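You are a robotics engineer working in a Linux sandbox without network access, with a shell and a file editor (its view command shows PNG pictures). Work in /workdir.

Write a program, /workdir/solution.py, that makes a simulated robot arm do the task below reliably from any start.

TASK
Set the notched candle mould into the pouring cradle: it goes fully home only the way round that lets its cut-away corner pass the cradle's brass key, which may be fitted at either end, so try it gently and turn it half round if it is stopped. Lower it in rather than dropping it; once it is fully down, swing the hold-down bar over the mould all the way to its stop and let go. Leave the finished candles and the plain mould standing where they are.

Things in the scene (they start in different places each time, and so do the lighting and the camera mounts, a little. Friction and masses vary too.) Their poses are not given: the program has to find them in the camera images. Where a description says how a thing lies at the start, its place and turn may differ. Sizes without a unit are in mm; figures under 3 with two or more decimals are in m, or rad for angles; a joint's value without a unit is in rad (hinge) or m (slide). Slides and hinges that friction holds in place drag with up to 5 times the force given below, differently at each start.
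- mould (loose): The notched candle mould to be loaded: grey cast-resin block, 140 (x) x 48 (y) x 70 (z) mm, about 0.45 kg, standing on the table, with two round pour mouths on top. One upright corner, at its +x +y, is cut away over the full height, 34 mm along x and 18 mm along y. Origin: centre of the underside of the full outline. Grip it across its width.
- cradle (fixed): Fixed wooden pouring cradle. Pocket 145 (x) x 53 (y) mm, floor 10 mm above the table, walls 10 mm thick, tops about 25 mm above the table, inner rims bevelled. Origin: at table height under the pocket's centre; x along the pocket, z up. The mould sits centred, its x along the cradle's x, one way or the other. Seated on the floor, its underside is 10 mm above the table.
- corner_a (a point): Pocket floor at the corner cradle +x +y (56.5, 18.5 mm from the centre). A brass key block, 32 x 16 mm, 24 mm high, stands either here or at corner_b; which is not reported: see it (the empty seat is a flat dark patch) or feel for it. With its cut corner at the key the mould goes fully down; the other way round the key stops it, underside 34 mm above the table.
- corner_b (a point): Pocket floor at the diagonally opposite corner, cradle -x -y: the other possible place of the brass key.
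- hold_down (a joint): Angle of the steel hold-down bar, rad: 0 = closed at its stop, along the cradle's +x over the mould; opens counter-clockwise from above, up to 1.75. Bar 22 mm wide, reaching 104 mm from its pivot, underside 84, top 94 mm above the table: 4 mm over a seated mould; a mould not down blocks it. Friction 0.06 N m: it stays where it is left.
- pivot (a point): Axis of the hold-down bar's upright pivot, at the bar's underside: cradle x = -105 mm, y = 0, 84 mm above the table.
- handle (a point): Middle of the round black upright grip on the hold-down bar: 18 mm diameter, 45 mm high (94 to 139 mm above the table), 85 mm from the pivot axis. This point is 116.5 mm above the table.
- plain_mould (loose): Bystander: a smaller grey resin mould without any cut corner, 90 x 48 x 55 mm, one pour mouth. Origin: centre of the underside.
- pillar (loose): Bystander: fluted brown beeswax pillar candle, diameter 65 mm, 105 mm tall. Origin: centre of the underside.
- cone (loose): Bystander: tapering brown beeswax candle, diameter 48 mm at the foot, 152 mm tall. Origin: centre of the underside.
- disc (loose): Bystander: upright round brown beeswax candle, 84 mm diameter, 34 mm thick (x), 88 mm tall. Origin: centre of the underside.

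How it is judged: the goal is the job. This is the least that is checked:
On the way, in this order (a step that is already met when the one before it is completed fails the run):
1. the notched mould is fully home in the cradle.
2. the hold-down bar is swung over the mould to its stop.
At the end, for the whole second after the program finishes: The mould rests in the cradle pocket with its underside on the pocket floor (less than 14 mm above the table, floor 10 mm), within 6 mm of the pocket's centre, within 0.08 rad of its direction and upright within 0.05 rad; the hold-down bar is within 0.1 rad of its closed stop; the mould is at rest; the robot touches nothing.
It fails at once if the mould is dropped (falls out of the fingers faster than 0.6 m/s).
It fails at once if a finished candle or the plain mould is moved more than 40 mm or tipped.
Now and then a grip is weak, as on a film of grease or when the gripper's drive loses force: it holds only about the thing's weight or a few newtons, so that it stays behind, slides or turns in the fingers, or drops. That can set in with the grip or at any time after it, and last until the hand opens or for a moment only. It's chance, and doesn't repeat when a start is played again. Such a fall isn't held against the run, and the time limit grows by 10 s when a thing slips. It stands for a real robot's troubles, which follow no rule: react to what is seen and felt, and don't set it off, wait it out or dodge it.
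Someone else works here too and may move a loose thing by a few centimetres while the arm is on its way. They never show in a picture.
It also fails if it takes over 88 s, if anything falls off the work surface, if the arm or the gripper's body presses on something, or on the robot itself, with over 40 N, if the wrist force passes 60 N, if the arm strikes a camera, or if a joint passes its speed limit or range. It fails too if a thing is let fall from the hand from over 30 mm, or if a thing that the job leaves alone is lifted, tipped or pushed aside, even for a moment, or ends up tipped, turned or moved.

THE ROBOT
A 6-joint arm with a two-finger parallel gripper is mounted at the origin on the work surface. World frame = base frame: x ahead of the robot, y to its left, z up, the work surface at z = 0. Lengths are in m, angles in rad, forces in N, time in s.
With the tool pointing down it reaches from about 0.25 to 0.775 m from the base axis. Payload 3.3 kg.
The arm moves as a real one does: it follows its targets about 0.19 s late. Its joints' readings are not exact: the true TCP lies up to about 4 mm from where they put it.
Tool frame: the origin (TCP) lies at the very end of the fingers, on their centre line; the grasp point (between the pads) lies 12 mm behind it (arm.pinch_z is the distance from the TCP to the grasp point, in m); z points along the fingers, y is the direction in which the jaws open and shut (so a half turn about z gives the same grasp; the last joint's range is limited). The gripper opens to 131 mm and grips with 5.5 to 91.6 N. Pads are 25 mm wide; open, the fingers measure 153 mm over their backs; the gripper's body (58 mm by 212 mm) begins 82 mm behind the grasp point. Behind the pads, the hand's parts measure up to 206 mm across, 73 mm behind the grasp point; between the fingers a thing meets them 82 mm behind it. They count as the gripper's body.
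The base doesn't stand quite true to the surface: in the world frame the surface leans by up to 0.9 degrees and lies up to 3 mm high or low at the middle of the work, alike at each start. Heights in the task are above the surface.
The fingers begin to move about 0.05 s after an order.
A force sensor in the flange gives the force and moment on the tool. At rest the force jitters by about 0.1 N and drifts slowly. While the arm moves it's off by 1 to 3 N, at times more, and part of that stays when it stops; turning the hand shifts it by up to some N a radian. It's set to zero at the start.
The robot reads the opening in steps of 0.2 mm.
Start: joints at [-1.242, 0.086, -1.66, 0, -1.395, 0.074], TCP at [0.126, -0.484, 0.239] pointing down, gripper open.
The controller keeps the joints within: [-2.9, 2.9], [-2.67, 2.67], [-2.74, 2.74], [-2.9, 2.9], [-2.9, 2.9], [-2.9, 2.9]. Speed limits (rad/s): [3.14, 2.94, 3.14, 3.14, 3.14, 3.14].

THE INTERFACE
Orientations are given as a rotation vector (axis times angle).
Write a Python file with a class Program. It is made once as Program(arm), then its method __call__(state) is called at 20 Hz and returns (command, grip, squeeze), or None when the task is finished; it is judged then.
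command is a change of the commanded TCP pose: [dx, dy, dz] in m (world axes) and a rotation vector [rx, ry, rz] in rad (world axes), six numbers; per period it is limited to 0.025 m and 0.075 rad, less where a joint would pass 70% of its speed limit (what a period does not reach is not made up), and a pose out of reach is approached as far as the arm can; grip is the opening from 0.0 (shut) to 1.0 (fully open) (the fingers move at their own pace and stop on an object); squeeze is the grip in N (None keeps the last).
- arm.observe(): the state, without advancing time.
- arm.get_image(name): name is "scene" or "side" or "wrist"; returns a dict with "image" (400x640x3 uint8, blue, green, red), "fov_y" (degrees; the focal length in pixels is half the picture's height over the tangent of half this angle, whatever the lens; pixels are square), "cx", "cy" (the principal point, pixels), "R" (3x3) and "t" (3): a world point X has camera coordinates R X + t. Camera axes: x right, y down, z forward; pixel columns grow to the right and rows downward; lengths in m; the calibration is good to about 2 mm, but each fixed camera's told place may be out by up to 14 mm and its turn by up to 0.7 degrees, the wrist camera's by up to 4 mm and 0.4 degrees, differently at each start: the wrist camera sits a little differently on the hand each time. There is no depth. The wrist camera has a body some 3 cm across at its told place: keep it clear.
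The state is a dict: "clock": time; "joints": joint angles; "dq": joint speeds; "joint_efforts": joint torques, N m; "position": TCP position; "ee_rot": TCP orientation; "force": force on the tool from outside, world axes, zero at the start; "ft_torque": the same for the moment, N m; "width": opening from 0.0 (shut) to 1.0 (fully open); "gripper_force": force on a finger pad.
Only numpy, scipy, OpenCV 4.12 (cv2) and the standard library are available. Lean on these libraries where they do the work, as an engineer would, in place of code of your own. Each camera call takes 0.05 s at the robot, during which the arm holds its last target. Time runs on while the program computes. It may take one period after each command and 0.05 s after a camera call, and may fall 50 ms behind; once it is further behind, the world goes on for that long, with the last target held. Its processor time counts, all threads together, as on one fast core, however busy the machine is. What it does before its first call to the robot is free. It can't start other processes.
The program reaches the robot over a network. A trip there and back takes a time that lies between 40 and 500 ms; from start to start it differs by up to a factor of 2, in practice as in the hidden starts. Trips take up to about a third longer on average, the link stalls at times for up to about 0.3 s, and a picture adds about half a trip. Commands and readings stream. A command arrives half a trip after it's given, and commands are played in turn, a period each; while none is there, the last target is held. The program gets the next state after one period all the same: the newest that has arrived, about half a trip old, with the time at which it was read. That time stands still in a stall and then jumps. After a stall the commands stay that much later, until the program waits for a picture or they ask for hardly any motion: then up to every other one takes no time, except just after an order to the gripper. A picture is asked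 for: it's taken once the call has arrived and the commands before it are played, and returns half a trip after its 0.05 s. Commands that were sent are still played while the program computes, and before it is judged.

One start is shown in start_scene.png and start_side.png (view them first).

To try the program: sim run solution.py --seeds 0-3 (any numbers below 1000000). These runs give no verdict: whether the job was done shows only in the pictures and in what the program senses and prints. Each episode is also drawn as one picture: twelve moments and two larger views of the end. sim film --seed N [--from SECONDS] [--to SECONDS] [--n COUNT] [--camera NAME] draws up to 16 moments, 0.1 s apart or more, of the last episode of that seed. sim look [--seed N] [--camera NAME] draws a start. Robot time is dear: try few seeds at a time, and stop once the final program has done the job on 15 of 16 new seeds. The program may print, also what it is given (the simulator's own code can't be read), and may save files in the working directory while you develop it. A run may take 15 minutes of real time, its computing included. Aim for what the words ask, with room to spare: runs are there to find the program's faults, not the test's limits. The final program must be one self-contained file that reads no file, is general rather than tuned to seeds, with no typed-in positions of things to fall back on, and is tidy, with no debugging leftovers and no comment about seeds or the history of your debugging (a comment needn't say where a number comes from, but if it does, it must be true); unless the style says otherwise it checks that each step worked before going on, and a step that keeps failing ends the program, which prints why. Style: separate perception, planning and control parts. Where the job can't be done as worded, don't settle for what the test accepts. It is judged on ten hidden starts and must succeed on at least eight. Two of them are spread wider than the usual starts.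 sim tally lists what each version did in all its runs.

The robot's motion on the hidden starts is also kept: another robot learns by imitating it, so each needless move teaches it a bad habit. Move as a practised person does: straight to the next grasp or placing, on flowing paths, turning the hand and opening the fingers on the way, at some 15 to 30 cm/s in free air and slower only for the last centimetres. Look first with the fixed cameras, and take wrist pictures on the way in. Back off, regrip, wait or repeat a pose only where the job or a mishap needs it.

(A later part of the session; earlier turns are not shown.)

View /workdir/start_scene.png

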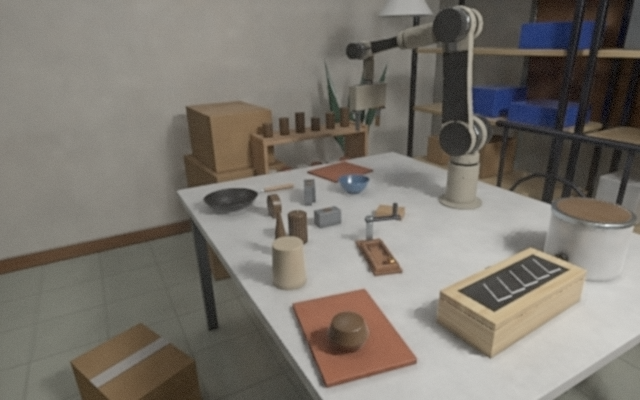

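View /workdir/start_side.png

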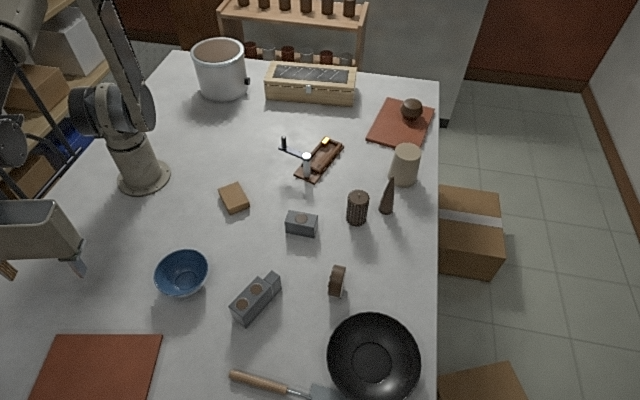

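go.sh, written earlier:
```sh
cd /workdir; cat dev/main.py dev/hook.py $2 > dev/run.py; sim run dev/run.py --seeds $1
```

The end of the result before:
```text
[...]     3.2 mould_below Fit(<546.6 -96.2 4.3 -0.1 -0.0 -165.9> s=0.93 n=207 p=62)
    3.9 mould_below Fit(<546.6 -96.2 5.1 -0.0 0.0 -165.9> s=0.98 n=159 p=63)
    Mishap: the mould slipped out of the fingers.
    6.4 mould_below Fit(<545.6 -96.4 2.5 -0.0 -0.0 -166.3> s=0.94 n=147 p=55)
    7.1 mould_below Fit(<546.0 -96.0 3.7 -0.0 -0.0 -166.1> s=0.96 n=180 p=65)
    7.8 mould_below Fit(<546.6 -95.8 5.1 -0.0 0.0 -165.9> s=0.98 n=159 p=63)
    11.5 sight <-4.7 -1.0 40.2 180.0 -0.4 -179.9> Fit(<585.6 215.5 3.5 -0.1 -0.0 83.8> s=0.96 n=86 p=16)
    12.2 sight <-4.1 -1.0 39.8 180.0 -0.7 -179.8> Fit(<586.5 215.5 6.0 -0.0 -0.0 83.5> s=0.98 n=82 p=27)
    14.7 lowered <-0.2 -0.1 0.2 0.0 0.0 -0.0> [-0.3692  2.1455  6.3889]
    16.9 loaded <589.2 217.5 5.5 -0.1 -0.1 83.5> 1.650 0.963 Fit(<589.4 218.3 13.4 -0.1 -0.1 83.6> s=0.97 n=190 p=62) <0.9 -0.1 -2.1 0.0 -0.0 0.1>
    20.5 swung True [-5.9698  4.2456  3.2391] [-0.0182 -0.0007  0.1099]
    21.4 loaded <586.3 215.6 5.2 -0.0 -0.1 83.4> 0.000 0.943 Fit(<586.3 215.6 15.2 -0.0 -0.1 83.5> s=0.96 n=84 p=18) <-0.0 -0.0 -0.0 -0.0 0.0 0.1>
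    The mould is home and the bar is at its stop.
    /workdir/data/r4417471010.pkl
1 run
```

```bash
cd /workdir; F='mould_in_hand Fit\|mould_from_afar\|survey\|drawn\|swung\| scene'; bash dev/go.sh 37,40,43,46,57,24,69,109 2>&1 | grep -v "$F" | cut -c1-200
```

```text
seed 37: ran (23.52 s, 0.24 s of it while the program computed)
  peaks (forces smoothed over 0.04 s; joint_speed as a share of its limit): {'wrist_N': 14.95, 'joint_speed': 0.45}
  printed:
    3.2 mould_below Fit(<563.4 -120.5 -0.4 0.0 0.0 102.5> s=0.90 n=207 p=62)
    3.9 mould_below Fit(<563.7 -119.9 -1.0 -0.0 -0.1 102.5> s=0.96 n=159 p=63)
    8.3 sight <-4.9 -1.1 38.1 -180.0 -0.5 -180.0> Fit(<595.6 237.1 2.8 -0.4 0.1 98.9> s=0.97 n=126 p=33)
    9.2 sight <-5.0 -1.1 38.2 180.0 -0.5 -180.0> Fit(<596.2 236.5 5.3 -0.4 0.1 99.0> s=0.98 n=81 p=33)
    12.0 lowered <0.1 -0.1 -2.8 -0.4 0.1 0.0> [-0.4951 -1.0793  6.6363]
    14.2 loaded <597.1 236.8 2.3 -0.4 0.1 99.0> 1.390 0.941 Fit(<597.8 239.6 9.8 0.4 -0.2 -81.0> s=0.98 n=176 p=62) <-2.7 1.2 -2.5 0.0 -0.0 0.0>
    22.0 loaded <597.1 236.8 2.3 -0.4 0.1 99.0> -0.010 0.949 Fit(<598.5 239.4 11.3 0.4 -0.1 -81.2> s=0.96 n=49 p=8) <-2.3 1.8 -1.1 0.0 -0.0 -0.2>
    The mould is home and the bar is at its stop.
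    /workdir/data/r4443234297.pkl
seed 40: ran (19.47 s, 0.23 s of it while the program computed)
  peaks (forces smoothed over 0.04 s; joint_speed as a share of its limit): {'wrist_N': 17.36, 'joint_speed': 0.49}
  printed:
    3.1 mould_below Fit(<569.3 -297.7 -3.2 -0.0 0.0 -137.2> s=0.88 n=178 p=53)
    3.9 mould_below Fit(<568.3 -298.8 -3.1 -0.0 -0.0 -137.6> s=0.97 n=156 p=62)
    8.4 sight <-4.1 -3.1 37.2 -180.0 -0.2 180.0> Fit(<666.4 151.2 -1.7 -0.2 -0.4 69.5> s=0.89 n=108 p=26)
    9.2 sight <-4.0 -3.1 37.1 -180.0 -0.3 179.9> Fit(<666.3 149.4 0.2 -0.2 -0.5 69.4> s=0.97 n=78 p=21)
    11.6 lowered <-0.4 -0.1 1.0 0.2 0.0 0.0> [-0.9919  2.7992  6.0691]
    13.6 loaded <662.8 153.0 -4.1 -0.2 -0.4 69.9> 1.355 0.962 Fit(<663.6 153.4 7.1 -0.2 -0.4 69.9> s=0.95 n=192 p=62) <0.7 -0.7 1.3 0.0 -0.0 -0.0>
    17.9 loaded <666.0 149.5 0.8 -0.3 -0.4 69.7> -0.005 0.958 Fit(<666.9 150.1 8.7 -0.3 -0.4 69.6> s=0.97 n=82 p=18) <1.0 -0.7 -2.1 0.0 0.0 -0.1>
    The mould is home and the bar is at its stop.
    /workdir/data/r4442720022.pkl
seed 43: ran (22.75 s, 0.23 s of it while the program computed)
  peaks (forces smoothed over 0.04 s; joint_speed as a share of its limit): {'wrist_N': 16.63, 'joint_speed': 0.46}
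  printed:
    2.5 mould_below Fit(<480.6 -432.9 -3.7 0.0 -0.0 140.9> s=0.87 n=205 p=58)
    3.1 mould_below Fit(<479.0 -433.6 -0.3 -0.0 -0.1 141.1> s=0.98 n=157 p=63)
    7.7 sight <-6.0 -0.4 36.7 180.0 0.6 -179.9> Fit(<617.9 196.2 5.0 -0.1 0.3 105.3> s=0.98 n=159 p=36)
    8.7 sight <-4.7 -0.4 36.7 -180.0 -0.4 -179.8> Fit(<617.2 194.4 4.9 -0.1 0.3 104.9> s=0.98 n=61 p=27)
    11.2 lowered <0.1 -0.0 0.8 -0.1 0.0 0.0> [-0.6057 -1.5095  4.671 ]
    13.4 loaded <622.9 190.4 3.5 -0.1 0.2 104.8> 1.440 0.978 Fit(<622.2 192.7 13.3 0.1 -0.2 -75.2> s=0.90 n=176 p=53) <-2.3 -0.0 -0.2 0.0 -0.0 0.0>
    21.2 loaded <619.4 187.4 4.9 -0.0 0.2 105.1> -0.005 0.950 Fit(<618.1 190.3 13.3 0.0 -0.2 -74.2> s=0.92 n=44 p=11) <-3.1 -0.5 -1.6 -0.0 0.0 0.7>
    The mould is home and the bar is at its stop.
    /workdir/data/r4444644571.pkl
seed 46: ran (19.7 s, 0.23 s of it while the program computed)
  peaks (forces smoothed over 0.04 s; joint_speed as a share of its limit): {'wrist_N': 17.92, 'joint_speed': 0.45}
  printed:
    3.6 mould_below Fit(<481.1 17.6 0.4 -0.0 -0.0 -151.6> s=0.96 n=179 p=63)
    4.3 mould_below Fit(<480.8 16.9 2.0 -0.0 -0.0 -151.6> s=0.97 n=156 p=62)
    7.4 sight <-4.1 -0.7 39.1 180.0 -1.1 -180.0> Fit(<668.4 126.9 3.4 0.0 -0.1 95.4> s=0.97 n=162 p=46)
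    8.5 sight <-4.0 -0.7 39.1 180.0 -1.1 -179.9> Fit(<668.0 126.1 4.4 0.0 -0.1 95.4> s=0.98 n=64 p=30)
    11.3 lowered <0.2 0.1 0.5 0.0 0.0 0.0> [-1.7751 -1.4568  6.6468]
    13.6 loaded <672.8 124.2 5.5 -0.0 -0.1 95.4> 1.375 0.949 Fit(<672.8 126.1 13.4 0.0 0.1 -84.2> s=0.96 n=177 p=61) <-2.0 0.2 -2.1 0.0 -0.0 0.3>
    18.1 loaded <670.7 119.8 4.3 -0.0 -0.0 95.5> 0.005 0.919 Fit(<670.4 122.3 12.8 0.0 0.0 -84.2> s=0.93 n=59 p=18) <-2.6 0.0 -1.5 0.0 -0.0 0.3>
    The mould is home and the bar is at its stop.
    /workdir/data/r4441066920.pkl
seed 57: ran (2.12 s, 0.23 s of it while the program computed)
  peaks (forces smoothed over 0.04 s; joint_speed as a share of its limit): {'wrist_N': 0.02, 'joint_speed': 0.0}
  printed:
    Stopped: no grasp keeps the hand clear of the things beside the mould.
    /workdir/data/r4444093844.pkl
seed 24: ran (18.47 s, 0.23 s of it while the program computed)
  peaks (forces smoothed over 0.04 s; joint_speed as a share of its limit): {'wrist_N': 15.13, 'joint_speed': 0.5}; upsets: ['mould was moved 35 mm at 3.3 s']
  printed:
    3.6 mould_below Fit(<626.1 -26.3 -1.2 0.0 -0.0 9.7> s=0.85 n=209 p=56)
    4.4 mould_below Fit(<627.5 -27.5 4.0 -0.0 -0.0 9.2> s=0.92 n=128 p=42)
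    7.8 sight <5.2 -3.1 38.3 180.0 0.1 -0.2> Fit(<521.3 273.7 -1.7 -0.1 0.1 90.6> s=0.93 n=66 p=12)
    8.6 sight <5.6 -3.1 39.1 180.0 0.8 -0.1> Fit(<521.9 274.1 2.3 -0.2 0.1 90.1> s=0.96 n=100 p=10)
    10.8 lowered <0.0 0.2 2.6 -0.2 -0.0 0.0> [-1.0595  1.4619  7.2971]
    12.8 loaded <522.6 280.1 2.7 -0.2 0.1 90.1> 1.365 0.956 Fit(<523.3 280.5 12.2 0.2 -0.1 -89.7> s=0.86 n=178 p=52) <-0.5 0.7 -0.5 0.0 -0.0 0.2>
    16.9 loaded <522.0 274.4 1.9 -0.2 0.1 90.1> 0.010 0.944 Fit(<522.0 275.1 8.4 0.2 -0.1 -89.3> s=0.82 n=58 p=11) <-0.8 0.0 -3.5 -0.0 -0.0 0.7>
    The mould is home and the bar is at its stop.
    /workdir/data/r4455146990.pkl
seed 69: ran (19.62 s, 0.24 s of it while the program computed)
  peaks (forces smoothed over 0.04 s; joint_speed as a share of its limit): {'wrist_N': 16.19, 'joint_speed': 0.49}; upsets: ['mould was moved 24 mm at 2.9 s']
  printed:
    3.5 mould_below Fit(<586.0 -58.0 0.1 0.0 0.0 36.1> s=0.95 n=175 p=62)
    4.2 mould_below Fit(<585.7 -57.9 2.1 0.0 -0.0 36.1> s=0.91 n=134 p=42)
    8.2 sight <6.5 0.9 35.4 180.0 0.1 -0.0> Fit(<623.9 281.1 3.9 0.1 -0.1 100.3> s=0.85 n=90 p=14)
    9.0 sight <7.1 0.8 35.4 180.0 0.7 -0.0> Fit(<624.2 281.1 4.7 0.1 -0.1 100.4> s=0.94 n=84 p=10)
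    11.3 lowered <0.2 0.2 3.2 0.1 -0.0 0.0> [0.0125 0.6835 6.157 ]
    13.4 loaded <628.0 284.2 4.3 0.1 -0.1 100.4> 1.565 0.954 Fit(<628.5 286.5 11.6 -0.1 0.1 -79.6> s=0.97 n=177 p=61) <-2.2 0.8 -2.7 0.0 0.0 -0.1>
    18.1 loaded <624.1 281.2 4.5 0.1 -0.1 100.4> 0.005 0.941 Fit(<623.3 281.1 10.3 -0.1 0.1 -79.6> s=0.84 n=60 p=13) <-0.1 -0.8 -4.2 -0.0 0.0 -0.1>
    The mould is home and the bar is at its stop.
    /workdir/data/r4455957232.pkl
seed 109: ran (19.85 s, 0.27 s of it while the program computed)
  peaks (forces smoothed over 0.04 s; joint_speed as a share of its limit): {'wrist_N': 17.07, 'joint_speed': 0.41}
  printed:
    3.7 mould_below Fit(<628.8 -35.6 1.1 -0.0 -0.0 139.8> s=0.93 n=206 p=61)
    4.4 mould_below Fit(<628.9 -35.6 3.3 -0.0 -0.0 139.8> s=0.95 n=163 p=63)
    8.1 sight <-5.7 3.7 38.7 -180.0 0.3 -179.9> Fit(<485.9 340.5 4.0 0.0 -0.2 82.0> s=0.91 n=98 p=23)
    8.8 sight <-4.9 3.6 39.0 -180.0 -0.4 -179.7> Fit(<486.9 340.9 5.4 0.1 -0.2 81.8> s=0.95 n=82 p=27)
    11.5 lowered <-0.3 -0.2 -0.6 -0.1 0.0 0.0> [-0.8228  1.1145  6.336 ]
    13.5 loaded <491.5 335.9 4.6 0.0 -0.1 81.8> 1.415 0.980 Fit(<491.3 337.1 12.1 0.0 -0.1 81.6> s=0.96 n=191 p=61) <1.2 0.4 -2.5 -0.0 -0.0 -0.2>
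    18.3 loaded <486.4 340.5 5.2 0.1 -0.1 81.8> 0.000 0.949 Fit(<486.2 342.2 9.4 0.1 -0.1 82.1> s=0.92 n=81 p=18) <1.7 0.4 -5.7 0.0 0.0 0.4>
    The mould is home and the bar is at its stop.
    /workdir/data/r4456511035.pkl
8 run
```

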